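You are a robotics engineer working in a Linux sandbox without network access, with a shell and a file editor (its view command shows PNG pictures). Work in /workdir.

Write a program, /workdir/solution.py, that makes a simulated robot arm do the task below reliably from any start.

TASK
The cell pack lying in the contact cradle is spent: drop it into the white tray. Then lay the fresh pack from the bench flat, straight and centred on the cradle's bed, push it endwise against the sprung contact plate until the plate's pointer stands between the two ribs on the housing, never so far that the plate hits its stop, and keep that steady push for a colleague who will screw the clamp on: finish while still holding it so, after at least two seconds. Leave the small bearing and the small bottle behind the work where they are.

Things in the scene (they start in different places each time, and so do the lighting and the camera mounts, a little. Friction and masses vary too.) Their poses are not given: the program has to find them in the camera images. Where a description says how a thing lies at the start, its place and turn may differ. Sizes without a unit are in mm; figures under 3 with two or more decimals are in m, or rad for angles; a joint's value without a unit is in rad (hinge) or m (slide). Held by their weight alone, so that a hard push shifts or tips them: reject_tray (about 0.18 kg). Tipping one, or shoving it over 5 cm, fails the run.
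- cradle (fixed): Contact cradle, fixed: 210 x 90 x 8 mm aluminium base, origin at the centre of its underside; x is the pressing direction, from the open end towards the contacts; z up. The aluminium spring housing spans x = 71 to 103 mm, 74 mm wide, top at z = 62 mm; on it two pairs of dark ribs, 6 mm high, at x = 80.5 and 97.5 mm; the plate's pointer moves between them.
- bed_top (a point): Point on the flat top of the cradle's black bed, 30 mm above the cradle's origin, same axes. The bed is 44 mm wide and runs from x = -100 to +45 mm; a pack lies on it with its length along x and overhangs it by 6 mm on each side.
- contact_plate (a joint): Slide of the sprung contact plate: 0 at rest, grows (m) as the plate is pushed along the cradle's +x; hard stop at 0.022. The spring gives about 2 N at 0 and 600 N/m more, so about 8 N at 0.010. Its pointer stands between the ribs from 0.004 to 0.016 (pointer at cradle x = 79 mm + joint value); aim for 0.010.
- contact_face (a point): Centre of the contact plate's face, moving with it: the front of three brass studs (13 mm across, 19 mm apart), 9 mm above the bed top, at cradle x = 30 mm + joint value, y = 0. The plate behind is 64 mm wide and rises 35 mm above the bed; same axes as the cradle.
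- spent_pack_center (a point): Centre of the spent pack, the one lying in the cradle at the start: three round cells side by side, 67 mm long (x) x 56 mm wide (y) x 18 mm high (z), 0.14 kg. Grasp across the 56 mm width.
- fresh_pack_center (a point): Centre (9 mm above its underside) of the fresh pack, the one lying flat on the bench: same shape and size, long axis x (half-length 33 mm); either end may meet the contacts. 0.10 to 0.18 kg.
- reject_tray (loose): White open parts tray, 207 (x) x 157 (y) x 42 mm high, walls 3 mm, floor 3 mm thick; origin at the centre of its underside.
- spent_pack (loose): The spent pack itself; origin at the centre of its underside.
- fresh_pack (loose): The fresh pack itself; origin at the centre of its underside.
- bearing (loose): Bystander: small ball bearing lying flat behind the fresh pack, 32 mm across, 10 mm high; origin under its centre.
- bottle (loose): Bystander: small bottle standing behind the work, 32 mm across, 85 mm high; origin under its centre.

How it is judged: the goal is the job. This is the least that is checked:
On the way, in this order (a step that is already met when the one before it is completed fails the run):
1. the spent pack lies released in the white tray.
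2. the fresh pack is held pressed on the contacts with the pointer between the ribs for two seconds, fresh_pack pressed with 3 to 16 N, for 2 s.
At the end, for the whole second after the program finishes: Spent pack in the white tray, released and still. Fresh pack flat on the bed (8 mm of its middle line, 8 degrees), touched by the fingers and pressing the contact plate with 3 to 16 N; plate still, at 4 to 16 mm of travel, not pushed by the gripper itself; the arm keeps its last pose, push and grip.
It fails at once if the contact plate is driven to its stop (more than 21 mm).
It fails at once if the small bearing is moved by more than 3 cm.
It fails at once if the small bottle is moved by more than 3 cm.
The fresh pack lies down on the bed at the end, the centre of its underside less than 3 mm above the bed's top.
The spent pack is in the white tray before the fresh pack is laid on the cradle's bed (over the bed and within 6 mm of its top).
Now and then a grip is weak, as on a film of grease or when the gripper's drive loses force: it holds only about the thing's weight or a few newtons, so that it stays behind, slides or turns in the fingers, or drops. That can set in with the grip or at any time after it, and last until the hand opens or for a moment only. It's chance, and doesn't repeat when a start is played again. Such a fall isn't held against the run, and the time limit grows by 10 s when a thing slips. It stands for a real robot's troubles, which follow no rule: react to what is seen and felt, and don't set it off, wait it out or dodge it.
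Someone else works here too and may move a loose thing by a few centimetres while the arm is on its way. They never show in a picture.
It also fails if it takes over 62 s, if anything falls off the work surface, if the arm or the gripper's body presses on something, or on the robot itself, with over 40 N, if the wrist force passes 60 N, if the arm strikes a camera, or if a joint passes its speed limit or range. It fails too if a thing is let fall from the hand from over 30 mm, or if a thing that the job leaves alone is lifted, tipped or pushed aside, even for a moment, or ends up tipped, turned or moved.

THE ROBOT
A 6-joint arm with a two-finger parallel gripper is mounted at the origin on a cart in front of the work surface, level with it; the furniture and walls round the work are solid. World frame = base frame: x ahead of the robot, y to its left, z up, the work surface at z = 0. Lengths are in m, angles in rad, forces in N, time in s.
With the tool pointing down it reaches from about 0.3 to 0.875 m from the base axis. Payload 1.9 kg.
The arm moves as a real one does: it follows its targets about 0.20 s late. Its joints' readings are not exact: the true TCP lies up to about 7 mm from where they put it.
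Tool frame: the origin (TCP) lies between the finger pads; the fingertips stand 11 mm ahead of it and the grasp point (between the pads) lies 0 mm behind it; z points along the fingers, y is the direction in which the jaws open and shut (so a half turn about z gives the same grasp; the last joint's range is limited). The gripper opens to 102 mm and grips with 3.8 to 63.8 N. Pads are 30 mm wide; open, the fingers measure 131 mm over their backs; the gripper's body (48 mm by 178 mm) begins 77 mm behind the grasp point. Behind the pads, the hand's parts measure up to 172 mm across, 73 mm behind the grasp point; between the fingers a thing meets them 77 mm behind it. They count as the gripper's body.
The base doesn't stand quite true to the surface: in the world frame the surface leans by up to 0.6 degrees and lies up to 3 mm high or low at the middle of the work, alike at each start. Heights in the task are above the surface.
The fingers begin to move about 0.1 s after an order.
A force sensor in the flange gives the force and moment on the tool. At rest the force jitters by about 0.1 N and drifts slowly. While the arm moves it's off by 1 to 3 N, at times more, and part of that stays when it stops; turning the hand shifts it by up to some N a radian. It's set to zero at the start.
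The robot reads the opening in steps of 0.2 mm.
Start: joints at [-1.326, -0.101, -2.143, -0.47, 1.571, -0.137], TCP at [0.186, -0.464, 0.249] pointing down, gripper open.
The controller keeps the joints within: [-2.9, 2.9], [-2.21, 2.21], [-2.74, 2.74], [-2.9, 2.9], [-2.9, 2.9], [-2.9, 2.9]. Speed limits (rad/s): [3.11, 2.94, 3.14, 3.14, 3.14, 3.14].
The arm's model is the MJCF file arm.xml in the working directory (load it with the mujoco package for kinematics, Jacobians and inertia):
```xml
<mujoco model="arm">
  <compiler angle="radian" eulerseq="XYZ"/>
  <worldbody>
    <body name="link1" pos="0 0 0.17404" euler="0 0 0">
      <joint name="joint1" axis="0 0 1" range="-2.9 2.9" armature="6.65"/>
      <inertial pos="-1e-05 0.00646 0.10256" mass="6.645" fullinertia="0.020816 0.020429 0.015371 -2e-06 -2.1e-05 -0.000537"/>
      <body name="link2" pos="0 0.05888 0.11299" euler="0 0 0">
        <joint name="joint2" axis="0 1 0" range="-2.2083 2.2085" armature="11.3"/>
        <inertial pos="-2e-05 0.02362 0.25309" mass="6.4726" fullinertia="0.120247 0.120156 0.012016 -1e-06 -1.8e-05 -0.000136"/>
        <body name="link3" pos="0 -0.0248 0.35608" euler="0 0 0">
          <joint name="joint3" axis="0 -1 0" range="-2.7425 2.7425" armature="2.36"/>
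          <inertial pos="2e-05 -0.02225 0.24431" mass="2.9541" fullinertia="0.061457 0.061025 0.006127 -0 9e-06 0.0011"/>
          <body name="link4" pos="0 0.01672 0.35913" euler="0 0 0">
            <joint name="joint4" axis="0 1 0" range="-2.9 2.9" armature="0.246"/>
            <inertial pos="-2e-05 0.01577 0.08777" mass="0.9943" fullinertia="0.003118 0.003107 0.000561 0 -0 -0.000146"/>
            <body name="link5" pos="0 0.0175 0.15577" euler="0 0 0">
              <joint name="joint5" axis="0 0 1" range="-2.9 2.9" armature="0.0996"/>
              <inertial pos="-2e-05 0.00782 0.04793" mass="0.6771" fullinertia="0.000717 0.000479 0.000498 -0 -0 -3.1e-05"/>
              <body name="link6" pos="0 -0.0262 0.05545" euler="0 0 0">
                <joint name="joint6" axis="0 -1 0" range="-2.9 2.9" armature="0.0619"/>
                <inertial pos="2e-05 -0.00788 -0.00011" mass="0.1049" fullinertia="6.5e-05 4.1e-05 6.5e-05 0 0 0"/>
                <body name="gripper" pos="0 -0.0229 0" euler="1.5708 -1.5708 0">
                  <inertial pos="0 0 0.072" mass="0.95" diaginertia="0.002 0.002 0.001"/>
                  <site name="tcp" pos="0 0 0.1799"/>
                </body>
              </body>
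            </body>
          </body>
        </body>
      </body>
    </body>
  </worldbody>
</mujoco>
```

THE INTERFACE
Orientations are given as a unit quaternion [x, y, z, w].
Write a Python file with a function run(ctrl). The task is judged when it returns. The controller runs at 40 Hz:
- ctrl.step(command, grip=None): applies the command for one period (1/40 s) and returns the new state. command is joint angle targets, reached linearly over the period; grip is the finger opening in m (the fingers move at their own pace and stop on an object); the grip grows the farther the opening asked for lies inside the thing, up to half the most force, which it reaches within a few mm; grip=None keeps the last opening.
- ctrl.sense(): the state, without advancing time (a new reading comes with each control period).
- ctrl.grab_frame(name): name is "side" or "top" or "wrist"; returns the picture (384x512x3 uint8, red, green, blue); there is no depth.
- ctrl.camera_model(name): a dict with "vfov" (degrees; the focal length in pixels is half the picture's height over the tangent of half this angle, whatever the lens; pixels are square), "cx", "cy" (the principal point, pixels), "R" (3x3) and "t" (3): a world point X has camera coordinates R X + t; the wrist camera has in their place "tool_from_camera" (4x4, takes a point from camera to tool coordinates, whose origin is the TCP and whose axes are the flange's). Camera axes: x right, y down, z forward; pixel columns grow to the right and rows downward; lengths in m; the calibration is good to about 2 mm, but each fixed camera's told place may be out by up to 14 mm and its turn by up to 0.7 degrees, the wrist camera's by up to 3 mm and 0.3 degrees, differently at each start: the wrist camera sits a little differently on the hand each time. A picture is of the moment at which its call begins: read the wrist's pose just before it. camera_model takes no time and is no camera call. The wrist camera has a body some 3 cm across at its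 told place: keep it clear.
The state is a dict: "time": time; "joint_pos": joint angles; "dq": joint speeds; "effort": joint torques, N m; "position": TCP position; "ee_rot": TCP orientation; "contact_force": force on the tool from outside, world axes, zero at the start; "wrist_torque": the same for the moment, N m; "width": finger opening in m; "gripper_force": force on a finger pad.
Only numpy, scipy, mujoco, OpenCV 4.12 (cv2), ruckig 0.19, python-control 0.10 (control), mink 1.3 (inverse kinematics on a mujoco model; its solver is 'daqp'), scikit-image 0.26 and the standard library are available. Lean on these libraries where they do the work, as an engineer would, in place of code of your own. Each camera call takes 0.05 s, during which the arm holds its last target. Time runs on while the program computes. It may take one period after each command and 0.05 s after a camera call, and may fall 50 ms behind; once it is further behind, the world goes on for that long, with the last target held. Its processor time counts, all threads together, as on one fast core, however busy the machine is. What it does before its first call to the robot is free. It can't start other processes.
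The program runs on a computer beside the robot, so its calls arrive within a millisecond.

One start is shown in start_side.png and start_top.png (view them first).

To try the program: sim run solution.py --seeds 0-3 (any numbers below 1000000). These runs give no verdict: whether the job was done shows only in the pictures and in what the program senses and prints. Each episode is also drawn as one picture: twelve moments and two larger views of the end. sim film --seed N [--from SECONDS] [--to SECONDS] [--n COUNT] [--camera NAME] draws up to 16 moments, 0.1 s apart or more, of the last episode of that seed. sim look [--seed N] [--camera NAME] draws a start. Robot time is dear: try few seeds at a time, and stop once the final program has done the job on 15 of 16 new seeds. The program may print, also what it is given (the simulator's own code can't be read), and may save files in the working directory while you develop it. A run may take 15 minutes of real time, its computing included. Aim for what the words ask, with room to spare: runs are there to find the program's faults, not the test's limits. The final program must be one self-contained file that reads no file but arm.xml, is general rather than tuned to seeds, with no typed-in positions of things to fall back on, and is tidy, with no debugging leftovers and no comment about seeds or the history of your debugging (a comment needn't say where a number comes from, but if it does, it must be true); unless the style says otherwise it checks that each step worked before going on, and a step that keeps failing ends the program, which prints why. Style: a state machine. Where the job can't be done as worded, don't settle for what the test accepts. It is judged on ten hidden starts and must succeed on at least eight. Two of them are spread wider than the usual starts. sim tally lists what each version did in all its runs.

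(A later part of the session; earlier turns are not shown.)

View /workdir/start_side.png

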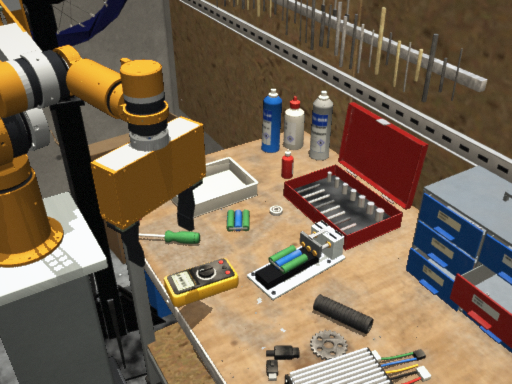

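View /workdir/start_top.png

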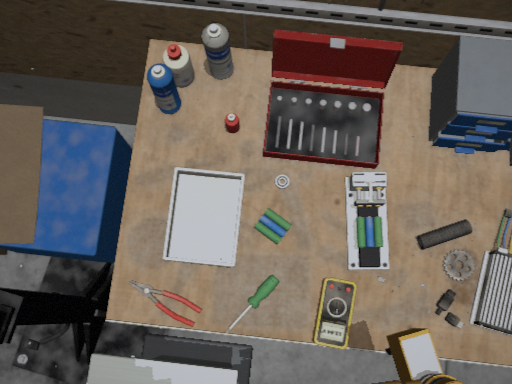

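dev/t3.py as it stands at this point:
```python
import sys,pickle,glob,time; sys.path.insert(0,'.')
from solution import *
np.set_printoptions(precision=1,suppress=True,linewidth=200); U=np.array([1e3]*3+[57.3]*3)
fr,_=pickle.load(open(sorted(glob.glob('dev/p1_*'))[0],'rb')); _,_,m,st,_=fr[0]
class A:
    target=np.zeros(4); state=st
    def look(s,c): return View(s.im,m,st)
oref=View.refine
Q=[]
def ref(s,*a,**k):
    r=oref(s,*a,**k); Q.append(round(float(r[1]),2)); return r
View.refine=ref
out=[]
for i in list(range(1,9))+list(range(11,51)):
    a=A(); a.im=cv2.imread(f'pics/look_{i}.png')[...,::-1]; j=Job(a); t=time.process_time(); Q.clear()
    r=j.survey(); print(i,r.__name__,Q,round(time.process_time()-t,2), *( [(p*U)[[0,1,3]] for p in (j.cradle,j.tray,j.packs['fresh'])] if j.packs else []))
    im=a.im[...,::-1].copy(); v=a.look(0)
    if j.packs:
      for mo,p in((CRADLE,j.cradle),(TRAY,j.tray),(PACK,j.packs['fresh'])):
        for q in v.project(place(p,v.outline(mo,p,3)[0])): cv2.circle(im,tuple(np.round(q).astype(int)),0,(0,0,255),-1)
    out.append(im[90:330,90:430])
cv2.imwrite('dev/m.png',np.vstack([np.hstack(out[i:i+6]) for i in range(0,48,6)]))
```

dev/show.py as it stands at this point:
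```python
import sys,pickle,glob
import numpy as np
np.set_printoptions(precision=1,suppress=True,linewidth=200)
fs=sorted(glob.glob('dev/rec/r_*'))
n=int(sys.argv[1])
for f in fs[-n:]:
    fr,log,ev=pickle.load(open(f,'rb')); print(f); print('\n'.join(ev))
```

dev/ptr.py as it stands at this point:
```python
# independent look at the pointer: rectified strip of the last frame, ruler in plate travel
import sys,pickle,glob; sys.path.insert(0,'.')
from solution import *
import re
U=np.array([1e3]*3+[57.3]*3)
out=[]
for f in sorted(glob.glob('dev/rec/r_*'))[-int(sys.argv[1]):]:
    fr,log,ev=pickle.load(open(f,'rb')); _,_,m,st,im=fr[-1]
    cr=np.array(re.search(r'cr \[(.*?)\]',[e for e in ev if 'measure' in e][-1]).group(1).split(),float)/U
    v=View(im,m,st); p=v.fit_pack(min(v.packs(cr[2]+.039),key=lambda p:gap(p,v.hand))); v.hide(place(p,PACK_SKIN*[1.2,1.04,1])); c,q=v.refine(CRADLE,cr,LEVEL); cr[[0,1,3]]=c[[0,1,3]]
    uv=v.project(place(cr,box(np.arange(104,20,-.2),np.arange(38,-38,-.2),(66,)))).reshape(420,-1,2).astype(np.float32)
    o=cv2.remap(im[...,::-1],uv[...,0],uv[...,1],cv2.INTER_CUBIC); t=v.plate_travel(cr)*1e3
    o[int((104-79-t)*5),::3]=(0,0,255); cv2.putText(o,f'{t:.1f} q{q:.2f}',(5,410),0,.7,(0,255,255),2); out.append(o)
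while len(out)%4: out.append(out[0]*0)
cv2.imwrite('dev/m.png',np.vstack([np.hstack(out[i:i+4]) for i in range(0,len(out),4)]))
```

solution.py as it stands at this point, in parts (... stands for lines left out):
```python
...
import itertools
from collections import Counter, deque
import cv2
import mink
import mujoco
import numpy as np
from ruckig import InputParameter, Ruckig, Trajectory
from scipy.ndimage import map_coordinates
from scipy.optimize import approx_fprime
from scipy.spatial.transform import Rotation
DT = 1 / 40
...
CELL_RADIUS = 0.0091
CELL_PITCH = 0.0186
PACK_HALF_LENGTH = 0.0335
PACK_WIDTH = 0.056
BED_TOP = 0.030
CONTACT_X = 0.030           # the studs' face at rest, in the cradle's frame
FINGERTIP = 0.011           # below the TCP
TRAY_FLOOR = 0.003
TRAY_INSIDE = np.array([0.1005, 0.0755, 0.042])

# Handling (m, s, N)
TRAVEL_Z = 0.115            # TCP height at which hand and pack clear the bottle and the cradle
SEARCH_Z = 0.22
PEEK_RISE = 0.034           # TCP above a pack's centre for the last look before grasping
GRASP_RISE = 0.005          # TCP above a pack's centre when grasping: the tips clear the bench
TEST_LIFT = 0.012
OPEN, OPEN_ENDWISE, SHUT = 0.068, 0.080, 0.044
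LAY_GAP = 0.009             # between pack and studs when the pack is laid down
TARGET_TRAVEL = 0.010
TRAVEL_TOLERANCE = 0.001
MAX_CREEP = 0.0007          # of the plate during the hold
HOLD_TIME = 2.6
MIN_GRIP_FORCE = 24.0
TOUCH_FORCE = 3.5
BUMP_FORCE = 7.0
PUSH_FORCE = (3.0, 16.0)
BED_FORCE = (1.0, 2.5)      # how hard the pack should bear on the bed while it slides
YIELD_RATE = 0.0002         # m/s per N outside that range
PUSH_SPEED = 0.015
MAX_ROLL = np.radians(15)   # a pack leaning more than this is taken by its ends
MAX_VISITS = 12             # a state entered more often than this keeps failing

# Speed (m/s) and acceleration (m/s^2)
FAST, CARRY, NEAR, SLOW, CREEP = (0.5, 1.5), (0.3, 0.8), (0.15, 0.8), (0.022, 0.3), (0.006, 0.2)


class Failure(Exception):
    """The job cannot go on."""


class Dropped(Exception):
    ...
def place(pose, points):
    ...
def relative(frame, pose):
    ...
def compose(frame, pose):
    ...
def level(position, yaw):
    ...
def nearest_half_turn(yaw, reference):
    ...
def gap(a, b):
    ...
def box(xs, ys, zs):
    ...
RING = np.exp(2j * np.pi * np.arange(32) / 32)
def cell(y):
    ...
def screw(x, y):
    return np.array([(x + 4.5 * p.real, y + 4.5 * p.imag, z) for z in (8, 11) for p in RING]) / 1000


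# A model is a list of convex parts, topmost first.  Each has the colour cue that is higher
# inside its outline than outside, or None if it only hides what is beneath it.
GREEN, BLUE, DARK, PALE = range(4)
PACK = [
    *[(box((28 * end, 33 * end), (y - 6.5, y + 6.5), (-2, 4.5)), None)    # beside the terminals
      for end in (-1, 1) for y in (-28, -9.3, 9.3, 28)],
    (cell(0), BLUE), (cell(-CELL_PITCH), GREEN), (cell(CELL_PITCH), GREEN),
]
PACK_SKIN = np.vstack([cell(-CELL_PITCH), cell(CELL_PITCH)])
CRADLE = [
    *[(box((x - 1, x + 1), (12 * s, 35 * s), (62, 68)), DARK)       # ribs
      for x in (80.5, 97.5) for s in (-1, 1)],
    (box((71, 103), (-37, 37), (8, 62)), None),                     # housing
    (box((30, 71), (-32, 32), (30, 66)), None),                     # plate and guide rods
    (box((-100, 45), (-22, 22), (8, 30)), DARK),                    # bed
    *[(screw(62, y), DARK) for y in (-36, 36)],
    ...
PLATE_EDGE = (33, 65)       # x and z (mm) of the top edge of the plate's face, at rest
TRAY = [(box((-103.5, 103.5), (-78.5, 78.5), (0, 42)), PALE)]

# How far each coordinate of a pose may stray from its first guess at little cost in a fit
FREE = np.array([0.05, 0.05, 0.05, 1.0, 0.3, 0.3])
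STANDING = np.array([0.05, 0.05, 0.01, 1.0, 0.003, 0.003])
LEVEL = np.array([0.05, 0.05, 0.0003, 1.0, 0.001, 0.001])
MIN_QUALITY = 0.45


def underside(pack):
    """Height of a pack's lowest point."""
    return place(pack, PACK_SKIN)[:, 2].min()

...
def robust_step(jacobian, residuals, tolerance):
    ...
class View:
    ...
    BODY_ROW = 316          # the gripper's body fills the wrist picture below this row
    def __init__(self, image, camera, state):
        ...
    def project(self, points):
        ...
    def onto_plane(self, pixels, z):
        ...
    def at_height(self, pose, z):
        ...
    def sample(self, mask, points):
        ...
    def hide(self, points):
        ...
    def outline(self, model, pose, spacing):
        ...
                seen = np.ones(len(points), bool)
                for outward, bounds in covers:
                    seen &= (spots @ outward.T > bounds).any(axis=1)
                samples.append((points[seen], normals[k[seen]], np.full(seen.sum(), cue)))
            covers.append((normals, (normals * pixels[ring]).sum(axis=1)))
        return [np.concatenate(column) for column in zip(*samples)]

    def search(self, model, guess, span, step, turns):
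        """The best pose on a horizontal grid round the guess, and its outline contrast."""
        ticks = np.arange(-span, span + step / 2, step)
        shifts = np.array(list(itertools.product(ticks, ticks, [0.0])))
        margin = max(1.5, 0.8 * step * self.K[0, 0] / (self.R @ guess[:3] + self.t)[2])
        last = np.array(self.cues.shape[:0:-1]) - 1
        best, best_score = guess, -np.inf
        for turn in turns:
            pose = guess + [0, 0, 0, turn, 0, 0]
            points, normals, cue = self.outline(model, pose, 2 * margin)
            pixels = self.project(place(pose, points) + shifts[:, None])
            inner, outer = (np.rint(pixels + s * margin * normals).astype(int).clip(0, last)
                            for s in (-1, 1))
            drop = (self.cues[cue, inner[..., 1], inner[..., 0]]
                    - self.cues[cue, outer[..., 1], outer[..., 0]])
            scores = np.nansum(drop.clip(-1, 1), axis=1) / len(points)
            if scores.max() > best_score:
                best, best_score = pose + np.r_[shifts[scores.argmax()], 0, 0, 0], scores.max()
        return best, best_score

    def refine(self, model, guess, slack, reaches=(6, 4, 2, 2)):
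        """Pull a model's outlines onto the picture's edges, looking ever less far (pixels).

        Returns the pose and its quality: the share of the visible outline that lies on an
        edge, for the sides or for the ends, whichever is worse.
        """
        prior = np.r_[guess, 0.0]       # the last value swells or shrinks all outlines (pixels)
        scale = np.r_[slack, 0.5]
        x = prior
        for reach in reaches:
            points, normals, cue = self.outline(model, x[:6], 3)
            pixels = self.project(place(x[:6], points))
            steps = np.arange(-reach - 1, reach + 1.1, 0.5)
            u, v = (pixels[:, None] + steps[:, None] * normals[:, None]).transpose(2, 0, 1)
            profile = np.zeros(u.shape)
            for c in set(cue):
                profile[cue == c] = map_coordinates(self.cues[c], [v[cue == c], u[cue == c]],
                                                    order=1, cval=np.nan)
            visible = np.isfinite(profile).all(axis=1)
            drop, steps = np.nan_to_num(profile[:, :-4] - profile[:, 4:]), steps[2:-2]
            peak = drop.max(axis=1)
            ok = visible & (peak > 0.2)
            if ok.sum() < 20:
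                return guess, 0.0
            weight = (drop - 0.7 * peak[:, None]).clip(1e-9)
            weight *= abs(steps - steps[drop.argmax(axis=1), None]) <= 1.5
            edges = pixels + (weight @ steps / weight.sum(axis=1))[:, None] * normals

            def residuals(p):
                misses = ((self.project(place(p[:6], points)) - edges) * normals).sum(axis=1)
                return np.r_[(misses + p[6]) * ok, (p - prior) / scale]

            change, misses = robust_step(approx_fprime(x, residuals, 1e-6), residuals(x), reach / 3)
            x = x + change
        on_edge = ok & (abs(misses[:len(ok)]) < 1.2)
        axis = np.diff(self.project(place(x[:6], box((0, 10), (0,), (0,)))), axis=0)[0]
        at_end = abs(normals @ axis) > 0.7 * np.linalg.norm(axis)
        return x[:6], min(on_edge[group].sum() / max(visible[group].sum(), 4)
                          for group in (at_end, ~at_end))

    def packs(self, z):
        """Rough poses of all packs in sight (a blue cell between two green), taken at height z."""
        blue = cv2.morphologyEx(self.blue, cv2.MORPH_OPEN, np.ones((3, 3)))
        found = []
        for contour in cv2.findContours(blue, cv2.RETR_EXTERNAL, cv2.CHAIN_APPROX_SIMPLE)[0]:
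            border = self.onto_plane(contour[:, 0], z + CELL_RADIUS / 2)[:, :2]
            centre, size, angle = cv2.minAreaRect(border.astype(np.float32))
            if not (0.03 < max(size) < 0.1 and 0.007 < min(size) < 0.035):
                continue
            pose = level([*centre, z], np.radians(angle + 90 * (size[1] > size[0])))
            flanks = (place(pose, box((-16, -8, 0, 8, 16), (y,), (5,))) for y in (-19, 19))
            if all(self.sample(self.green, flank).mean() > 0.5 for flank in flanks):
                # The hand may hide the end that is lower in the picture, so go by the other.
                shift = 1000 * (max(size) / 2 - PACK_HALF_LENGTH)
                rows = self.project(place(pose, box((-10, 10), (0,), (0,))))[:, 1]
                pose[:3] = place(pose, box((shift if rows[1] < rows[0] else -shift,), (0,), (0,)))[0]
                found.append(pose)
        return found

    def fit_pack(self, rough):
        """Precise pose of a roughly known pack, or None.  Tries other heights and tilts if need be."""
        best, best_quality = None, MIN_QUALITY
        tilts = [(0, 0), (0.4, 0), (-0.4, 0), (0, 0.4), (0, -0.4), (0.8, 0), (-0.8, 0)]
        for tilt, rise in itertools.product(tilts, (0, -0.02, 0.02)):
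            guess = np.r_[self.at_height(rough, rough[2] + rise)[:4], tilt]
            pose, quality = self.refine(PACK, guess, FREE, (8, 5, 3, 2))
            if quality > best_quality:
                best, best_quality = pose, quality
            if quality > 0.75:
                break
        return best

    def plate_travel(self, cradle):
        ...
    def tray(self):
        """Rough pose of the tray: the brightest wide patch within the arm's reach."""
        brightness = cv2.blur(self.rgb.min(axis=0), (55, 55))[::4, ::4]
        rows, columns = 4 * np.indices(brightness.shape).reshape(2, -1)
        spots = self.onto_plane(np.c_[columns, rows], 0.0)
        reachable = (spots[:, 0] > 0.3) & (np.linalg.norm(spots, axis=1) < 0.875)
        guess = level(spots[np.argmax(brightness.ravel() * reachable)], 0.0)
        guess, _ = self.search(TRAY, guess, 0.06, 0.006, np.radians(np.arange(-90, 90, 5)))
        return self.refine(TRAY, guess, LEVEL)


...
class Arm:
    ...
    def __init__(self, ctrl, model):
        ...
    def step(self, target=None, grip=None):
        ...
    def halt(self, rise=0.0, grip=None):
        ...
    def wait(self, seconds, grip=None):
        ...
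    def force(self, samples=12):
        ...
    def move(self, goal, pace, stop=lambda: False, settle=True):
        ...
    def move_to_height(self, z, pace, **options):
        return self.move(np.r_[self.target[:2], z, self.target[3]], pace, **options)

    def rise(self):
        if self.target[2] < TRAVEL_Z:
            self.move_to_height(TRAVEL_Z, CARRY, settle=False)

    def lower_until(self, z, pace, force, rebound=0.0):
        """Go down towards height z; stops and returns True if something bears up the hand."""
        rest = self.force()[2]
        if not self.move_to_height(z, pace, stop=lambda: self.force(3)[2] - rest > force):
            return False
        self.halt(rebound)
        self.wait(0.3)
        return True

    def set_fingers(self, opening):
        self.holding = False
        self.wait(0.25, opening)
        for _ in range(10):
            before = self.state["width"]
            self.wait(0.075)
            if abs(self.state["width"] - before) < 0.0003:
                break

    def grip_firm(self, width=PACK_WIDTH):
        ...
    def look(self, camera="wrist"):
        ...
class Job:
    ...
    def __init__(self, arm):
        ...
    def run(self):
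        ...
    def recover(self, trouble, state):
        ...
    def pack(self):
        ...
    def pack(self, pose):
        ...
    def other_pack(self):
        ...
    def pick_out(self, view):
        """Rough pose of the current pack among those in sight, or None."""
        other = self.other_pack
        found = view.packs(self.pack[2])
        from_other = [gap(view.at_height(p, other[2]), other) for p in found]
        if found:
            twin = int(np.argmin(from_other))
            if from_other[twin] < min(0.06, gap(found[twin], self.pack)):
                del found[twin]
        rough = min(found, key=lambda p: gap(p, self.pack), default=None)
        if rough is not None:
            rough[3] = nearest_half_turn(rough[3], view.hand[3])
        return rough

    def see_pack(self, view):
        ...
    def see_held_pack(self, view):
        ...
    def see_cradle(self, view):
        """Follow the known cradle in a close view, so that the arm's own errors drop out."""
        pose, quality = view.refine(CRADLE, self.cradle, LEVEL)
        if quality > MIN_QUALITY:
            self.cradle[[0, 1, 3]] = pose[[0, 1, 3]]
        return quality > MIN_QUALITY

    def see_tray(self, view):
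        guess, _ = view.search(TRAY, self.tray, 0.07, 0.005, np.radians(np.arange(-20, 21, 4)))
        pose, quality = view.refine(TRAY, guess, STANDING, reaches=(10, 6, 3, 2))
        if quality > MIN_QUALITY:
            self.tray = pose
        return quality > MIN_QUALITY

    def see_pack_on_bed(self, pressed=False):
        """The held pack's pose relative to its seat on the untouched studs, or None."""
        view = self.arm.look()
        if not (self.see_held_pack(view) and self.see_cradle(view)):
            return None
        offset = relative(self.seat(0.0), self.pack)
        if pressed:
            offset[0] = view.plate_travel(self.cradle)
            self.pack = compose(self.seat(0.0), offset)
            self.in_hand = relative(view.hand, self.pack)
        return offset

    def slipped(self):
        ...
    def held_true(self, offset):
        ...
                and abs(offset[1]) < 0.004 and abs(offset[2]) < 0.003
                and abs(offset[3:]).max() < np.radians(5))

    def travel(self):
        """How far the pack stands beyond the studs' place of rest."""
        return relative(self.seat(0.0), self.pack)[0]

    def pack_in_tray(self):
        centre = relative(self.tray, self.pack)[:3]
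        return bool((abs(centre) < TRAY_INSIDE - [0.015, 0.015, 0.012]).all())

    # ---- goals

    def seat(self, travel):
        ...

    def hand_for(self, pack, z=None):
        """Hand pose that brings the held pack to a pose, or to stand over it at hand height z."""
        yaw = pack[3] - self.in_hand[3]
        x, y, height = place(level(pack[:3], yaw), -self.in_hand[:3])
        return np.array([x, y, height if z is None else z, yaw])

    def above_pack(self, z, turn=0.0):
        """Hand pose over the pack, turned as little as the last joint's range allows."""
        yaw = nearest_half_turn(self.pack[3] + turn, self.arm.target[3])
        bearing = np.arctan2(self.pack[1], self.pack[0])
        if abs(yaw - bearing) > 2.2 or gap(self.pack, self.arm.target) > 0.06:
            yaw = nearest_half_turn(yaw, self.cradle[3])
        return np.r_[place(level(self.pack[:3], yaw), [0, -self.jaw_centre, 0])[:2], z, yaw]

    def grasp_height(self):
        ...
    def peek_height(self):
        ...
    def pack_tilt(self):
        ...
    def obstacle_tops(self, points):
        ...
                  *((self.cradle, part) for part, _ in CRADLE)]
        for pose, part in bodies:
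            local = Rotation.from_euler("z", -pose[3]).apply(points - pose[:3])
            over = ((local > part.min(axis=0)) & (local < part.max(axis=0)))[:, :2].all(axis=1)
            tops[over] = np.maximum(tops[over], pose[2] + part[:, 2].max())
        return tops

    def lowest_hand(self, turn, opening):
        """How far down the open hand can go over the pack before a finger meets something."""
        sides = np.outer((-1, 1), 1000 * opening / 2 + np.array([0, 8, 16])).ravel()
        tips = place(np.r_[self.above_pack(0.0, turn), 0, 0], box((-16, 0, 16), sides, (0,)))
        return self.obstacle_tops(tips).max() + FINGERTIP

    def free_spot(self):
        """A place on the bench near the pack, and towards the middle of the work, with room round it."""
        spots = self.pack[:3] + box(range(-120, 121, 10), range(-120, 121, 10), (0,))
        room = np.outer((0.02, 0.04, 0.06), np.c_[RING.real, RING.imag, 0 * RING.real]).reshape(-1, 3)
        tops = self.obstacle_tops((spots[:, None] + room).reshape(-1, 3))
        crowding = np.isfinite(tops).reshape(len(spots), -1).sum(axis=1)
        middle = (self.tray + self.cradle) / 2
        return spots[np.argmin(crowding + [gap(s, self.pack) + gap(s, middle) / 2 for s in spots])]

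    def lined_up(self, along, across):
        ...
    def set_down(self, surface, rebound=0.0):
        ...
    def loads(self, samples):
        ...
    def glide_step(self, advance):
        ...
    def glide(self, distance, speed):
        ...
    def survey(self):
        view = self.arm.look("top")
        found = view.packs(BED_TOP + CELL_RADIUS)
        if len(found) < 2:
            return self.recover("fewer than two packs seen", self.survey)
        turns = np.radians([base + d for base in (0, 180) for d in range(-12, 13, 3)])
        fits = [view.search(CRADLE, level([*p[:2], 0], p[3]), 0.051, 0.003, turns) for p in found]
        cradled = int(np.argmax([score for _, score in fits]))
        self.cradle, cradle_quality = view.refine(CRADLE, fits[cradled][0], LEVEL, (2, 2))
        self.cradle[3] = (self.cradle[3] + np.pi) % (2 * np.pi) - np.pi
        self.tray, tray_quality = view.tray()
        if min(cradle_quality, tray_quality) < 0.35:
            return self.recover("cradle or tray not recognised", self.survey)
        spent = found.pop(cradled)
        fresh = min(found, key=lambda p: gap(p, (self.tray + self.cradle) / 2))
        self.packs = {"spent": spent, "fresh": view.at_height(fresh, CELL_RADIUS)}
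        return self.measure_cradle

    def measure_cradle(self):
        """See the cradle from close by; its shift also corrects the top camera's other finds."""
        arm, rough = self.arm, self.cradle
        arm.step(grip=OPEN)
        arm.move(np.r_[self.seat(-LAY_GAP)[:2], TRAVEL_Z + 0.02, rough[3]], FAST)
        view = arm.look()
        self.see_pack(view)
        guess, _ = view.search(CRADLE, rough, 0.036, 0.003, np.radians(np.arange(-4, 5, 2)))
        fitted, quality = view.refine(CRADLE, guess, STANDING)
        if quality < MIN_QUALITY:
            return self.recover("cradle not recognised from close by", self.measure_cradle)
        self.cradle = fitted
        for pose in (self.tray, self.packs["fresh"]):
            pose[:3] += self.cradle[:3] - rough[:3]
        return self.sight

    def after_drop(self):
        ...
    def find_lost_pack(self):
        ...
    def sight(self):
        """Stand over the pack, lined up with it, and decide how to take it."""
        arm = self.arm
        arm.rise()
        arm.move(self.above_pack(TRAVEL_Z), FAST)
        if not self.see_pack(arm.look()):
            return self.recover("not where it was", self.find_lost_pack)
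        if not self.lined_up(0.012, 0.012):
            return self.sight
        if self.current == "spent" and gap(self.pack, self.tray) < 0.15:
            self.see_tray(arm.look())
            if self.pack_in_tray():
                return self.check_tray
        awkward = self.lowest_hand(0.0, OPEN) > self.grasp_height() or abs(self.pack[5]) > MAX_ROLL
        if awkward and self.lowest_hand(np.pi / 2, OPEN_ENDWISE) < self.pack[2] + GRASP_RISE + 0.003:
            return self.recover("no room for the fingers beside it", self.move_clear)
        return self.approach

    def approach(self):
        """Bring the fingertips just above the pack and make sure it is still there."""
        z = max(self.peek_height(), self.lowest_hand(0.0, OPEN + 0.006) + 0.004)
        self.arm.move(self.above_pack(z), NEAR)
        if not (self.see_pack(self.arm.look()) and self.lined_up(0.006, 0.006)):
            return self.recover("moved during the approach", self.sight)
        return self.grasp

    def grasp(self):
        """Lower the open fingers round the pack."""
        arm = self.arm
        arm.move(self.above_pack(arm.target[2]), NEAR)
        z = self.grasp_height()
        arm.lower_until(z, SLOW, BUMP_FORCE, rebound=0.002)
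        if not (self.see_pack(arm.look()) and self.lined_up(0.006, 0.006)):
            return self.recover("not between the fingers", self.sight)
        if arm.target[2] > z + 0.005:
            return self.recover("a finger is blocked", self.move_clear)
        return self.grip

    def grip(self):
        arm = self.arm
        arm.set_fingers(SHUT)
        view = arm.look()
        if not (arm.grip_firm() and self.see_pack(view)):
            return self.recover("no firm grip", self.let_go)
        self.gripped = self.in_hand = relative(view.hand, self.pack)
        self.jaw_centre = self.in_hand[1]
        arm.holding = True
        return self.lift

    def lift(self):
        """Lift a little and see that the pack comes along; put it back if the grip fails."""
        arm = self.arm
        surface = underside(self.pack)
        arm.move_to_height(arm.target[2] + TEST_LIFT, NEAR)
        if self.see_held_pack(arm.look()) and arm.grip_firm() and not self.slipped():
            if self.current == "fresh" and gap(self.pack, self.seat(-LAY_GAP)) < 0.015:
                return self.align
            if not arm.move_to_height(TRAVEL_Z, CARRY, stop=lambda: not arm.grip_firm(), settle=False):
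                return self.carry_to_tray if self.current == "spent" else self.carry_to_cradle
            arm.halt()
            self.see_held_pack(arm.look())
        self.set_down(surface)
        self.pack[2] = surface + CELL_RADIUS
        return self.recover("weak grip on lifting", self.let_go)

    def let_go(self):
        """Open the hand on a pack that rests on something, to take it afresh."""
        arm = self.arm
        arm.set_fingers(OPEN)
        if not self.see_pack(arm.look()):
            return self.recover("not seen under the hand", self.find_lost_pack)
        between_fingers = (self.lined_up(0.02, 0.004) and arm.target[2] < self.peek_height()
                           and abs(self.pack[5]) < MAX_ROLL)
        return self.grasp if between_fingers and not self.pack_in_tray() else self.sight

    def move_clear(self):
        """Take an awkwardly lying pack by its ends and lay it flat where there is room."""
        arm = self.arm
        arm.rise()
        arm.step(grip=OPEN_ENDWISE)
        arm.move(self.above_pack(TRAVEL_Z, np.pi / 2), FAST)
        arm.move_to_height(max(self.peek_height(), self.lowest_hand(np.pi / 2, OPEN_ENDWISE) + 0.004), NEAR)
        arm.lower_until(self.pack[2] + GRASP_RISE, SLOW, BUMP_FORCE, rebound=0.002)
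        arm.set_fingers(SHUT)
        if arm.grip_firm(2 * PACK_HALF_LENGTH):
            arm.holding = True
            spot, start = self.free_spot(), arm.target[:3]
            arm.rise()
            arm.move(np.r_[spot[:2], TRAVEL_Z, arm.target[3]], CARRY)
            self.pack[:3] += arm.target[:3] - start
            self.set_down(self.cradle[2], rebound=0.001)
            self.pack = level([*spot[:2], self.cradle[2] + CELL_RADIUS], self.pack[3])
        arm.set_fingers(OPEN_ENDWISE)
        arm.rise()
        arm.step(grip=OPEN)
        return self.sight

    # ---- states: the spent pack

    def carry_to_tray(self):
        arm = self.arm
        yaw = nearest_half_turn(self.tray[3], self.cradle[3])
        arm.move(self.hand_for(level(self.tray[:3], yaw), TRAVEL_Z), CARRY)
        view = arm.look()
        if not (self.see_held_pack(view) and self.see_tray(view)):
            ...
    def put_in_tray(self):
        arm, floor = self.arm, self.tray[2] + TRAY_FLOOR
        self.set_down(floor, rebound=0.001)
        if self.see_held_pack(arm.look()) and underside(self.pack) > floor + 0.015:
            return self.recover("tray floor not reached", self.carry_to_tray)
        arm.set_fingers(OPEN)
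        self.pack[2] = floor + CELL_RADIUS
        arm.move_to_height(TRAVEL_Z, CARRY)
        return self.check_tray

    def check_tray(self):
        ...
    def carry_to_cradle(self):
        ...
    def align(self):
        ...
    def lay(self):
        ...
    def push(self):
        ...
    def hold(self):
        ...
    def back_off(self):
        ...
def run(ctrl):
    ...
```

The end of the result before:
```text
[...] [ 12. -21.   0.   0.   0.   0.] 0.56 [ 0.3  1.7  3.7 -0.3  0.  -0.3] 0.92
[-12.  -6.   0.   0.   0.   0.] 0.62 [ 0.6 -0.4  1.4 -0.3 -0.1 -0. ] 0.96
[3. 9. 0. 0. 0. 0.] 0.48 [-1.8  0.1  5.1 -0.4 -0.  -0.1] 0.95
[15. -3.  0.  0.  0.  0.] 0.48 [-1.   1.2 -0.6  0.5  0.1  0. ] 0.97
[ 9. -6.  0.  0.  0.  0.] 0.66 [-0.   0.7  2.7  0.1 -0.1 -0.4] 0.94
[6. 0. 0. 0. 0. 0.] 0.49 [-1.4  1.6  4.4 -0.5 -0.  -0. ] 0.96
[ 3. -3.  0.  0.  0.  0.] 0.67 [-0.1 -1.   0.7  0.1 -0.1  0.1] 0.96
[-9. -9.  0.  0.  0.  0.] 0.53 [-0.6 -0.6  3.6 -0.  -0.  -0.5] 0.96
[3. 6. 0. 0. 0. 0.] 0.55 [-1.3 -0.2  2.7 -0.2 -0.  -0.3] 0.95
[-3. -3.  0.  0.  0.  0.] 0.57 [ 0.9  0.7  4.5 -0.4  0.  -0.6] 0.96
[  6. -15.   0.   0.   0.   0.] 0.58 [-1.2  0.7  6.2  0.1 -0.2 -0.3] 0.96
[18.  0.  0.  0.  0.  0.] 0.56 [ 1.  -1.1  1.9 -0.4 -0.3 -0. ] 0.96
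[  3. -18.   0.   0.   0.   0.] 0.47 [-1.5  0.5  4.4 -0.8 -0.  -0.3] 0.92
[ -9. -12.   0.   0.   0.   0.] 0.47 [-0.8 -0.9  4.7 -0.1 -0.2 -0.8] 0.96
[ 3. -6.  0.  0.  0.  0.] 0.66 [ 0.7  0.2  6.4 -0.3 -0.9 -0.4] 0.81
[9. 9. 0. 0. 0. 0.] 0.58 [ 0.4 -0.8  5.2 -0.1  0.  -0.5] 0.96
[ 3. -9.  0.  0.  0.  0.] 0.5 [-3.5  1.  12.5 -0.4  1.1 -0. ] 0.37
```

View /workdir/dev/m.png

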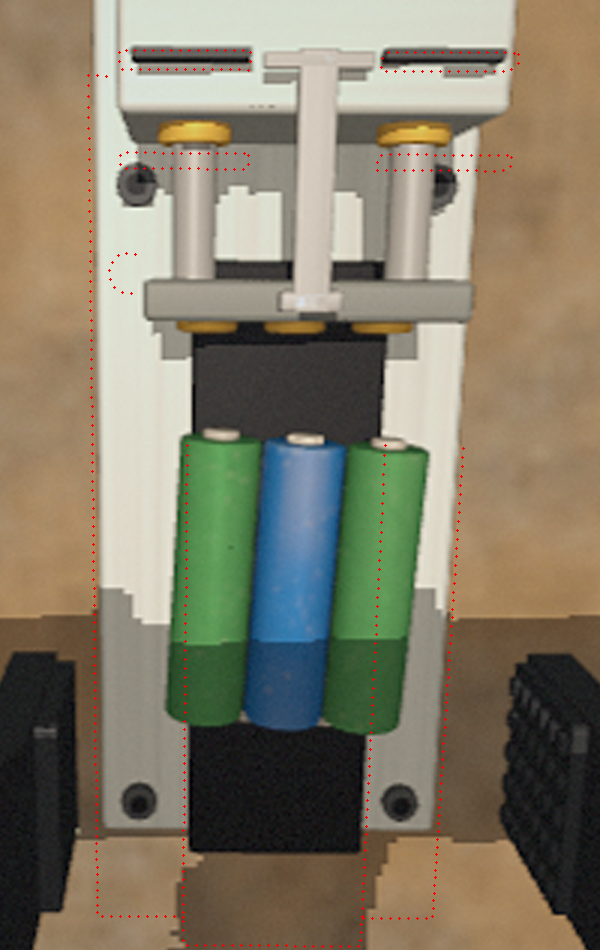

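```bash
cd /workdir; python - <<'E'
s=open('solution.py').read()
def rep(a,b):
    global s
    assert s.count(a)==1,(s.count(a),a); s=s.replace(a,b)
def between(a,b,new):
    global s
    i=s.index(a); j=s.index(b,i); s=s[:i]+new+s[j:]

rep("*[(screw(62, y), DARK) for y in (-36, 36)],","*[(screw(x, y), DARK) for x in (-95, 62) for y in (-36, 36)],")
between("    def search(self","    def refine(",'''    def at_ends(self, pose, normals):
        """Which outline samples face along the model's length rather than across it."""
        axis = np.diff(self.project(place(pose, box((0, 10), (0,), (0,)))), axis=0)[0]
        return abs(normals @ axis) > 0.7 * np.linalg.norm(axis)

    def locate(self, model, guess, span, step, turns, slack):
        """Score a horizontal grid of poses round the guess by outline contrast; refine the best few."""
        ticks = np.arange(-span, span + step / 2, step)
        shifts = np.array(list(itertools.product(ticks, ticks, [0.0])))
        margin = max(1.5, 0.8 * step * self.K[0, 0] / (self.R @ guess[:3] + self.t)[2])
        last = np.array(self.cues.shape[:0:-1]) - 1
        poses, scores = [], []
        for turn in turns:
            pose = guess + [0, 0, 0, turn, 0, 0]
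            points, normals, cue = self.outline(model, pose, 2 * margin)
            pixels = self.project(place(pose, points) + shifts[:, None])
            inner, outer = (np.rint(pixels + s * margin * normals).astype(int).clip(0, last)
                            for s in (-1, 1))
            drop = (self.cues[cue, inner[..., 1], inner[..., 0]]
                    - self.cues[cue, outer[..., 1], outer[..., 0]]).clip(-1, 1)
            ends = self.at_ends(pose, normals)
            scores.append(sum(np.nansum(d, axis=1) / np.isfinite(d).sum(axis=1).clip(0.3 * d.shape[1])
                              for d in (drop[:, ends], drop[:, ~ends])))
            poses.append(pose + np.c_[shifts, 0 * shifts])
        poses, scores, fits = np.concatenate(poses), np.concatenate(scores), []
        for _ in range(4):
            best = poses[scores.argmax()]
            fits.append(self.refine(model, best, slack, (round(2 * margin), round(margin), 2, 2)))
            if fits[-1][1] > GOOD_QUALITY:
                break
            scores[np.linalg.norm((poses - best)[:, :4] * [1, 1, 1, 0.05], axis=1) < 3 * step] = -np.inf
        return max(fits, key=lambda fit: fit[1])

''')
between("        axis = np.diff(self.project(place(x[:6]","    def packs(",'''        ends = self.at_ends(x[:6], normals)
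        return x[:6], min(on_edge[group].sum() / max(visible[group].sum(), 4) for group in (ends, ~ends))

''')
rep("MIN_QUALITY = 0.45","MIN_QUALITY, GOOD_QUALITY = 0.5, 0.75")
rep("quality > 0.75:","quality > GOOD_QUALITY:")
between("        guess, _ = self.search(TRAY","\n\n# ----","        return self.locate(TRAY, guess, 0.06, 0.006, np.radians(np.arange(-90, 90, 5)), LEVEL)\n")
between("    def see_tray","    def see_pack_on_bed",'''    def find_cradle(self, view):
        self.see_pack(view)
        pose, quality = view.locate(CRADLE, self.cradle, 0.042, 0.003, np.radians(range(-4, 5, 2)), STANDING)
        if quality > GOOD_QUALITY - 0.1:
            self.cradle = pose
        return quality > GOOD_QUALITY - 0.1

    def see_tray(self, view):
        pose, quality = view.locate(TRAY, self.tray, 0.07, 0.005, np.radians(range(-20, 21, 4)), STANDING)
        if quality > MIN_QUALITY:
            self.tray = pose
        return quality > MIN_QUALITY

    def look_round(self, recognise):
        """Try a recogniser from here and, if need be, from further ahead and higher up."""
        arm = self.arm
        start = np.r_[arm.target, 0, 0]
        for ahead, up in ((0, 0), (0.03, 0.03), (0.05, 0.07), (-0.02, 0.07)):
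            if up:
                arm.move(np.r_[place(start, [ahead, 0, up]), start[3]], CARRY)
            if recognise(arm.look()):
                return True
        arm.move(start[:4], CARRY)
        return False

''')
between("        fits = [view.search(CRADLE","        self.cradle[3] = (",'''        fits = [view.locate(CRADLE, level([*p[:2], 0], p[3]), 0.051, 0.003, turns, LEVEL) for p in found]
        cradled = int(np.argmax([quality for _, quality in fits]))
        self.cradle, cradle_quality = fits[cradled]
''')
between("        arm.move(np.r_[self.seat(-LAY_GAP)[:2], TRAVEL_Z + 0.02","        for pose in (self.tray",'''        arm.move(np.r_[rough[:2], TRAVEL_Z + 0.02, rough[3]], FAST)
        if not self.look_round(self.find_cradle):
            return self.recover("cradle not recognised from close by", self.measure_cradle)
''')
rep('''        view = arm.look()
        if not (self.see_held_pack(view) and self.see_tray(view)):
''','''        if not self.look_round(lambda view: self.see_held_pack(view) and self.see_tray(view)):
''')
rep('''                del found[twin]
''','''                sighting = view.at_height(found.pop(twin), other[2])
                if abs(other[2] - self.pack[2]) < 0.015:
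                    other[:4] = sighting[:4]
''')
# ---- guarded descents
rep("FAST, CARRY, NEAR, SLOW, CREEP = (0.5, 1.5), (0.3, 0.8), (0.15, 0.8), (0.022, 0.3), (0.006, 0.2)",
"""FAST, CARRY, NEAR, SLOW = (0.5, 1.5), (0.3, 0.8), (0.15, 0.8), (0.03, 0.3)
FEEL = (0.009, 0.2)         # wherever a fingertip may meet something hard
CREEP = (0.006, 0.2)        # for setting a pack down""")
rep('''    def lower_until(self, z, pace, force, rebound=0.0):''','''    def lower_until(self, z, pace, force, rebound=0.0, settle=True):''')
rep("stop=lambda: self.force(3)[2] - rest > force):","stop=lambda: self.force(2)[2] - rest > force, settle=settle):")
rep("BUMP_FORCE = 7.0","BUMP_FORCE = 5.0")
rep('''    def set_fingers''','''    def reach_down(self, z, clear):
        """Lower the open hand to height z, feeling its way below the height known to be clear."""
        clear = max(z, clear) + 0.002
        if self.target[2] < clear or not self.lower_until(clear, SLOW, BUMP_FORCE, 0.002, settle=False):
            self.lower_until(z, FEEL, BUMP_FORCE, 0.002)

    def set_fingers''')
rep('''    def above_pack(self, z, turn=0.0):''','''    def above_pack(self, z, turn=0.0, shift=0.0):''')
rep("[0, -self.jaw_centre, 0]","[shift, -self.jaw_centre, 0]")
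rep("def lowest_hand(self, turn, opening):","def lowest_hand(self, opening, turn=0.0, shift=0.0):")
rep("self.above_pack(0.0, turn), 0, 0], box((-16, 0, 16), sides, (0,)))","self.above_pack(0.0, turn, shift), 0, 0], box(range(-16, 17, 8), sides, (0,)))")
between("        awkward = ","    def approach",'''        if self.lowest_hand(OPEN) > self.grasp_height() or abs(self.pack[5]) > MAX_ROLL:
            return self.recover("no room for the fingers beside it", self.move_clear)
        return self.approach

''')
rep("self.lowest_hand(0.0, OPEN + 0.006) + 0.004","self.lowest_hand(OPEN + 0.008) + 0.004")
rep("        arm.lower_until(z, SLOW, BUMP_FORCE, rebound=0.002)\n","        arm.reach_down(z, self.lowest_hand(OPEN + 0.008))\n")
rep("gap(self.pack, self.seat(-LAY_GAP)) < 0.015:","self.pack_over_bed():")
rep('''    def pack_in_tray(self):''','''    def pack_over_bed(self):
        x, y, z, yaw = relative(self.seat(0.0), self.pack)[:4]
        return -0.05 < x < 0.002 and abs(y) < 0.01 and z > 0 and abs(yaw) < np.radians(15)

    def pack_in_tray(self):''')
rep('''(self.lined_up(0.02, 0.004) and arm.target[2] < self.peek_height()
                           and abs(self.pack[5]) < MAX_ROLL)''','''(self.lined_up(0.03, 0.004) and arm.target[2] < self.peek_height()
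                           and not self.pack_awkward())''')
rep("        if self.lowest_hand(OPEN) > self.grasp_height() or abs(self.pack[5]) > MAX_ROLL:","        if self.pack_awkward():")
rep('''    def free_spot''','''    def pack_awkward(self):
        return self.lowest_hand(OPEN) > self.grasp_height() or abs(self.pack[5]) > MAX_ROLL

    def roomiest_grasp(self):
        """Turn, shift and jaw span of the least obstructed grasp, preferring central ones by the ends."""
        def cost(grasp):
            turn, shift, span = grasp
            blocked = [max(0.0, self.lowest_hand(span + play, turn, shift + aside) - self.grasp_height())
                       for play, aside in ((0.01, 0.0), (0.016, -0.003), (0.016, 0.003))]
            return 10 * blocked[0] + sum(blocked[1:]) + abs(shift) / 5 + (0.005 if turn == 0 else 0.0)

        return min(((turn, shift, span) for shift in np.arange(-4, 5) * 0.006
                    for turn, span in ((np.pi / 2, 2 * PACK_HALF_LENGTH), (0.0, PACK_WIDTH))), key=cost)

    def free_spot''')
between('        """Take an awkwardly lying','            arm.holding = True\n            spot','''        """Take an awkwardly lying pack wherever the fingers fit and lay it flat where there is room."""
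        arm = self.arm
        turn, shift, span = self.roomiest_grasp()
        opening = span + 0.010
        clear = self.lowest_hand(opening + 0.01, turn, shift)
        arm.rise()
        arm.step(grip=opening)
        arm.move(self.above_pack(TRAVEL_Z, turn, shift), FAST)
        arm.move_to_height(max(self.peek_height(), clear + 0.004), NEAR)
        arm.reach_down(self.grasp_height(), clear)
        arm.set_fingers(SHUT)
        if arm.grip_firm(span):
''')
rep("arm.move(np.r_[spot[:2], TRAVEL_Z, arm.target[3]], CARRY)","arm.move(arm.target + np.r_[(spot - self.pack[:3])[:2], 0, 0], CARRY)")
rep("        arm.set_fingers(OPEN_ENDWISE)\n","        arm.set_fingers(opening)\n")
rep("OPEN, OPEN_ENDWISE, SHUT = 0.068, 0.080, 0.044","OPEN, SHUT = 0.068, 0.044")
rep("# a pack leaning more than this is taken by its ends","# a pack leaning more than this is first laid flat")
open('solution.py','w').write(s)
E
cat > dev/t8.py <<'E'
import pickle,glob,cv2,numpy as np,sys,re,time
sys.path.insert(0,'.')
from solution import *
np.set_printoptions(precision=1,suppress=True,linewidth=200); U=np.array([1e3]*3+[57.3]*3)
rng=np.random.default_rng(0)
for f in sorted(glob.glob('dev/rec/r_*')):
    fr,log,ev=pickle.load(open(f,'rb'))
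    cr=np.array(re.search(r'cr \[(.*?)\]',ev[0]).group(1).split(),float)/U
    _,_,m,st,im=[x for x in fr if x[0]=='measure_cradle'][0]
    v=View(im,m,st); p=v.fit_pack(min(v.packs(.039),key=lambda p:gap(p,v.hand))); v.hide(place(p,PACK_SKIN*[1.2,1.04,1]))
    t=time.process_time()
    R=[v.locate(CRADLE,cr+rng.uniform(-1,1,6)*[.015,.015,0,.02,0,0],0.042,0.003,np.radians(range(-4,5,2)),STANDING) for _ in range(5)]
    line=f'cradle q {min(r[1] for r in R):.2f} spread {np.ptp([r[0] for r in R],axis=0)*U} t{(time.process_time()-t)/5:.2f}'
    for tag in('carry_to_tray','check_tray'):
      T=[x for x in fr if x[0]==tag]
      if T:
        _,_,m,st,im=T[0]; v=View(im,m,st)
        R=[v.locate(TRAY,level([*st['position'][:2],.003],v.hand[3])+rng.uniform(-1,1,6)*[.02,.02,.003,.05,0,0],0.07,0.005,np.radians(range(-20,21,4)),STANDING) for _ in range(3)]
        line+=f' | tray q {min(r[1] for r in R):.2f} {(np.ptp([r[0] for r in R],axis=0)*U)[:4]}'
    print(line)
E
OMP_NUM_THREADS=1 python dev/t8.py; OMP_NUM_THREADS=1 python dev/t3.py | cut -c1-110
```

```text
cradle q 0.91 spread [0. 0. 0. 0. 0. 0.] t0.08 | tray q 0.96 [0. 0. 0. 0.]
cradle q 0.91 spread [0. 0. 0. 0. 0. 0.] t0.08 | tray q 0.95 [0. 0. 0. 0.] | tray q 0.96 [0. 0. 0. 0.]
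cradle q 0.90 spread [0. 0. 0. 0. 0. 0.] t0.08 | tray q 0.95 [0. 0. 0. 0.] | tray q 0.96 [0. 0. 0. 0.]
cradle q 0.93 spread [0. 0. 0. 0. 0. 0.] t0.08 | tray q 0.96 [0. 0. 0. 0.] | tray q 0.96 [0. 0. 0. 0.]
cradle q 0.95 spread [0. 0. 0. 0. 0. 0.] t0.08 | tray q 0.96 [0. 0. 0. 0.] | tray q 0.94 [0. 0. 0. 0.]
cradle q 0.93 spread [0. 0. 0. 0. 0. 0.] t0.08 | tray q 0.96 [0. 0. 0. 0.] | tray q 0.95 [0. 0. 0. 0.]
cradle q 0.95 spread [0. 0. 0. 0. 0. 0.] t0.08 | tray q 0.96 [0. 0. 0. 0.] | tray q 0.96 [0. 0. 0. 0.]
cradle q 0.94 spread [0. 0. 0. 0. 0. 0.] t0.08 | tray q 0.96 [0. 0. 0. 0.] | tray q 0.96 [0. 0. 0. 0.]
cradle q 0.94 spread [0. 0. 0. 0. 0. 0.] t0.08 | tray q 0.96 [0. 0. 0. 0.] | tray q 0.96 [0. 0. 0. 0.]
cradle q 0.94 spread [0. 0. 0. 0. 0. 0.] t0.08 | tray q 0.96 [0. 0. 0. 0.] | tray q 0.96 [0. 0. 0. 0.]
cradle q 0.94 spread [0. 0. 0. 0. 0. 0.] t0.08 | tray q 0.96 [0. 0. 0. 0.] | tray q 0.96 [0. 0. 0. 0.]
cradle q 0.94 spread [0. 0. 0. 0. 0. 0.] t0.08 | tray q 0.96 [0. 0. 0. 0.] | tray q 0.96 [0. 0. 0. 0.]
cradle q 0.90 spread [0.  0.  0.2 0.  0.  0. ] t0.07 | tray q 0.96 [0. 0. 0. 0.] | tray q 0.96 [0. 0. 0. 0.]
cradle q 0.93 spread [0.  0.  0.1 0.  0.  0. ] t0.08 | tray q 0.96 [0. 0. 0. 0.] | tray q 0.96 [0. 0. 0. 0.]
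cradle q 0.95 spread [0.  0.  0.1 0.  0.  0. ] t0.07 | tray q 0.96 [0. 0. 0. 0.] | tray q 0.96 [0. 0. 0. 0.]
cradle q 0.91 spread [0. 0. 0. 0. 0. 0.] t0.08 | tray q 0.96 [0. 0. 0. 0.] | tray q 0.96 [0. 0. 0. 0.]
cradle q 0.94 spread [0. 0. 0. 0. 0. 0.] t0.08 | tray q 0.96 [0. 0. 0. 0.] | tray q 0.96 [0. 0. 0. 0.]
cradle q 0.76 spread [0.  0.  0.3 0.  0.2 0. ] t0.08
cradle q 0.94 spread [0. 0. 0. 0. 0. 0.] t0.08 | tray q 0.31 [56.9  5.7  0.   0. ] | tray q 0.96 [0. 0. 0. 0.]
cradle q 0.95 spread [0. 0. 0. 0. 0. 0.] t0.07 | tray q 0.95 [0. 0. 0. 0.] | tray q 0.96 [0. 0. 0. 0.]
1 measure_cradle [0.83, 0.12, 0.18, 0.12, 0.11, 0.97] 0.67 [478.3   5.5   3.5] [ 471.  -374.3    3.5] [ 501.4 
2 measure_cradle [0.8, 0.1, 0.17, 0.14, 0.12, 1.0] 0.66 [ 526.8 -295.4    8.6] [577.7  -6.3  -0.6] [ 522.9 -15
3 measure_cradle [0.06, 0.05, 0.07, 0.09, 0.78, 0.95] 0.66 [512.2  56.8  -5.6] [ 542.6 -387.    -6.2] [ 438.3 
4 measure_cradle [0.78, 0.1, 0.05, 0.05, 0.07, 0.97] 0.64 [ 516.5 -391.3    1.9] [565.2 -20.2  -5.2] [ 504.6 -
5 measure_cradle [0.14, 0.11, 0.07, 0.16, 0.88, 0.98] 0.63 [540.   93.9  -5.9] [ 442.1 -311.1   -4.1] [ 534.5 
6 measure_cradle [0.09, 0.1, 0.0, 0.13, 0.67, 0.26, 0.36, 0.15, 0.98] 0.68 [ 502.4 -398.9   -3. ] [546.   33. 
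7 measure_cradle [0.14, 0.14, 0.09, 0.11, 0.78, 0.98] 0.67 [534.7 -57.1  -0.5] [ 517.5 -381.8    4.1] [ 462.7 
8 measure_cradle [0.82, 0.09, 0.12, 0.1, 0.1, 1.0] 0.67 [ 427.8 -323.    -4. ] [510.   69.1   6.5] [574.4 -89.
11 measure_cradle [0.13, 0.13, 0.08, 0.04, 0.79, 1.0] 0.68 [ 497.7 -324.6   -1.4] [456.2 -27.8   2.9] [ 460.  
12 measure_cradle [0.19, 0.08, 0.09, 0.1, 0.75, 0.26, 0.21, 0.14, 0.98] 0.69 [ 495.5 -385.4    0.3] [532.6  42
13 measure_cradle [0.19, 0.09, 0.1, 0.1, 0.77, 0.98] 0.67 [604.4 -27.   -1.7] [ 528.3 -332.1    2.7] [ 460.2 -
14 measure_cradle [0.16, 0.18, 0.18, 0.05, 0.81, 0.98] 0.65 [ 521.5 -396.1    6.2] [537.5 -28.4   2.5] [ 431.1
15 measure_cradle [0.09, 0.09, 0.05, 0.07, 0.77, 0.98] 0.65 [520.5 -28.9  -6.2] [ 525.4 -341.8   -1.1] [ 476.5
16 measure_cradle [0.03, 0.05, 0.02, 0.03, 0.77, 1.0] 0.62 [475.6  69.4   1.6] [ 533.  -421.9    2.3] [ 440.4 
17 measure_cradle [0.15, 0.05, 0.1, 0.07, 0.84, 0.98] 0.64 [ 531.9 -389.3   -0. ] [501.9  21.4  -5.4] [ 453.8 
18 measure_cradle [0.15, 0.12, 0.15, 0.11, 0.8, 1.0] 0.66 [502.2 -63.2   4.8] [ 517.8 -421.8    9.5] [ 439.3 -
19 measure_cradle [0.25, 0.11, 0.09, 0.11, 0.84, 0.98] 0.62 [489.8  45.7  -4.1] [ 506.2 -428.9    5.5] [ 395.6
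20 measure_cradle [0.04, 0.12, 0.13, 0.0, 0.77, 0.97] 0.65 [ 499.7 -362.3   -2.4] [558.4  22.7   0.1] [ 386.8 
21 measure_cradle [0.81, 0.07, 0.08, 0.09, 0.04, 0.97] 0.64 [ 369.2 -322.4   -1.4] [572.1  17.3   1.6] [421.8 
22 measure_cradle [0.82, 0.17, 0.13, 0.08, 0.06, 0.88] 0.64 [459.  -11.6   3.8] [ 529.6 -433.     9.2] [ 473.7
23 measure_cradle [0.02, 0.04, 0.0, 0.07, 0.79, 1.0] 0.64 [479.4 -19.7  -7.8] [ 465.7 -338.2   -3.2] [ 426.2 -
24 measure_cradle [0.06, 0.1, 0.07, 0.14, 0.77, 0.76] 0.65 [584.9  22.8   0.5] [ 525.5 -369.5   -7.6] [ 478.3 
25 measure_cradle [0.1, 0.08, 0.04, 0.1, 0.88, 0.98] 0.61 [ 524.2 -386.     2.8] [579.2  25.7  -0.7] [ 492.1 -
26 measure_cradle [0.88, 0.15, 0.13, 0.15, 0.09, 0.98] 0.62 [ 461.1 -373.4    5.5] [577.9   4.8  -1.8] [ 494.3
27 measure_cradle [0.08, 0.08, 0.1, 0.06, 0.8, 0.98] 0.64 [487.1   7.3   6. ] [ 498.9 -310.5   -0.9] [ 438.1 -
28 measure_cradle [0.13, 0.1, 0.1, 0.13, 0.69, 0.26, 0.28, 0.2, 0.98] 0.71 [528.8 -38.6  -3.9] [ 512.3 -375.6 
29 measure_cradle [0.11, 0.1, 0.16, 0.12, 0.65, 0.28, 0.22, 0.25, 0.97] 0.71 [ 509.  -337.8   -5.9] [577.8  37
30 measure_cradle [0.16, 0.12, 0.14, 0.15, 0.88, 0.98] 0.67 [ 503.2 -325.4    1. ] [535.2 -10.7   3.4] [ 452.2
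31 measure_cradle [0.12, 0.11, 0.08, 0.03, 0.82, 1.0] 0.69 [485.5 -50.2   3.1] [ 524.5 -365.3   -1.9] [ 430.7 
32 measure_cradle [0.02, 0.12, 0.06, 0.02, 0.74, 0.28, 0.23, 0.3, 0.82] 0.71 [467.9  40.1   1.5] [ 520.4 -283.
33 measure_cradle [0.78, 0.09, 0.11, 0.11, 0.12, 0.98] 0.67 [ 482.6 -300.3   -5.8] [464.9  19.4   5. ] [ 498.1
34 measure_cradle [0.1, 0.16, 0.12, 0.15, 0.83, 0.98] 0.66 [ 516.  -338.3   -6.5] [513.4  51.   -4.9] [ 466.9 
35 measure_cradle [0.14, 0.14, 0.12, 0.11, 0.82, 0.98] 0.67 [ 499.8 -326.3    4.9] [458.9 -28.5   1.8] [ 377.3
36 measure_cradle [0.14, 0.08, 0.08, 0.07, 0.8, 1.0] 0.69 [538.4 -37.3  -6.4] [ 512.3 -400.6    5.1] [ 442.4 -
37 measure_cradle [0.11, 0.12, 0.09, 0.12, 0.79, 0.98] 0.66 [578.3 -56.2   9.1] [ 514.6 -397.2    8.3] [ 506.8
38 measure_cradle [0.89, 0.11, 0.1, 0.07, 0.02, 1.0] 0.64 [519.7  21.3   7.1] [ 523.1 -403.3    5.3] [ 576.6 -
39 measure_cradle [0.17, 0.1, 0.07, 0.12, 0.79, 0.98] 0.66 [ 526.3 -421.6   -0.5] [474.4 -78.4   7.1] [ 492.1 
40 measure_cradle [0.19, 0.04, 0.12, 0.07, 0.88, 0.97] 0.71 [ 513.2 -378.4    5.3] [448.9  20.   -4.1] [ 461.7
41 measure_cradle [0.11, 0.14, 0.15, 0.08, 0.81, 1.0] 0.7 [ 554.2 -375.3   -0.5] [545.2  21.2   1.3] [ 428.  -
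42 measure_cradle [0.07, 0.08, 0.15, 0.08, 0.75, 0.34, 0.13, 0.08, 0.98] 0.73 [576.4 -13.6  -7.3] [ 510.6 -382
43 measure_cradle [0.7, 0.21, 0.2, 0.27, 0.14, 0.14, 0.03, 0.03, 1.0] 0.7 [ 541.  -372.     4.7] [580.   51.2 
44 measure_cradle [0.12, 0.04, 0.0, 0.04, 0.76, 0.84] 0.66 [483.6  -7.9   2.2] [ 511.9 -331.4    7.5] [ 452.  
45 measure_cradle [0.15, 0.06, 0.16, 0.11, 0.8, 1.0] 0.66 [ 494.9 -400.7    5.1] [560.5  39.7   2.7] [ 389.3 -
46 measure_cradle [0.12, 0.06, 0.0, 0.07, 0.66, 0.23, 0.27, 0.66, 0.98] 0.69 [555.8   3.6   7.3] [ 518.6 -405.
47 measure_cradle [0.04, 0.03, 0.04, 0.01, 0.71, 0.25, 0.71, 0.32, 0.98] 0.68 [534.3 -35.1  -6.5] [ 466.9 -319
48 measure_cradle [0.88, 0.13, 0.14, 0.14, 0.12, 0.7, 0.4, 0.16, 0.46] 0.7 [492.  -22.    3.1] [ 534.6 -373.4 
49 measure_cradle [0.09, 0.0, 0.06, 0.08, 0.88, 0.9] 0.67 [512.   32.1  -7.6] [ 519.3 -384.     5.9] [ 460.3 -
50 measure_cradle [0.09, 0.02, 0.11, 0.04, 0.77, 0.98] 0.68 [539.2   5.  -10.2] [ 389.5 -324.4    0. ] [ 447.3
```

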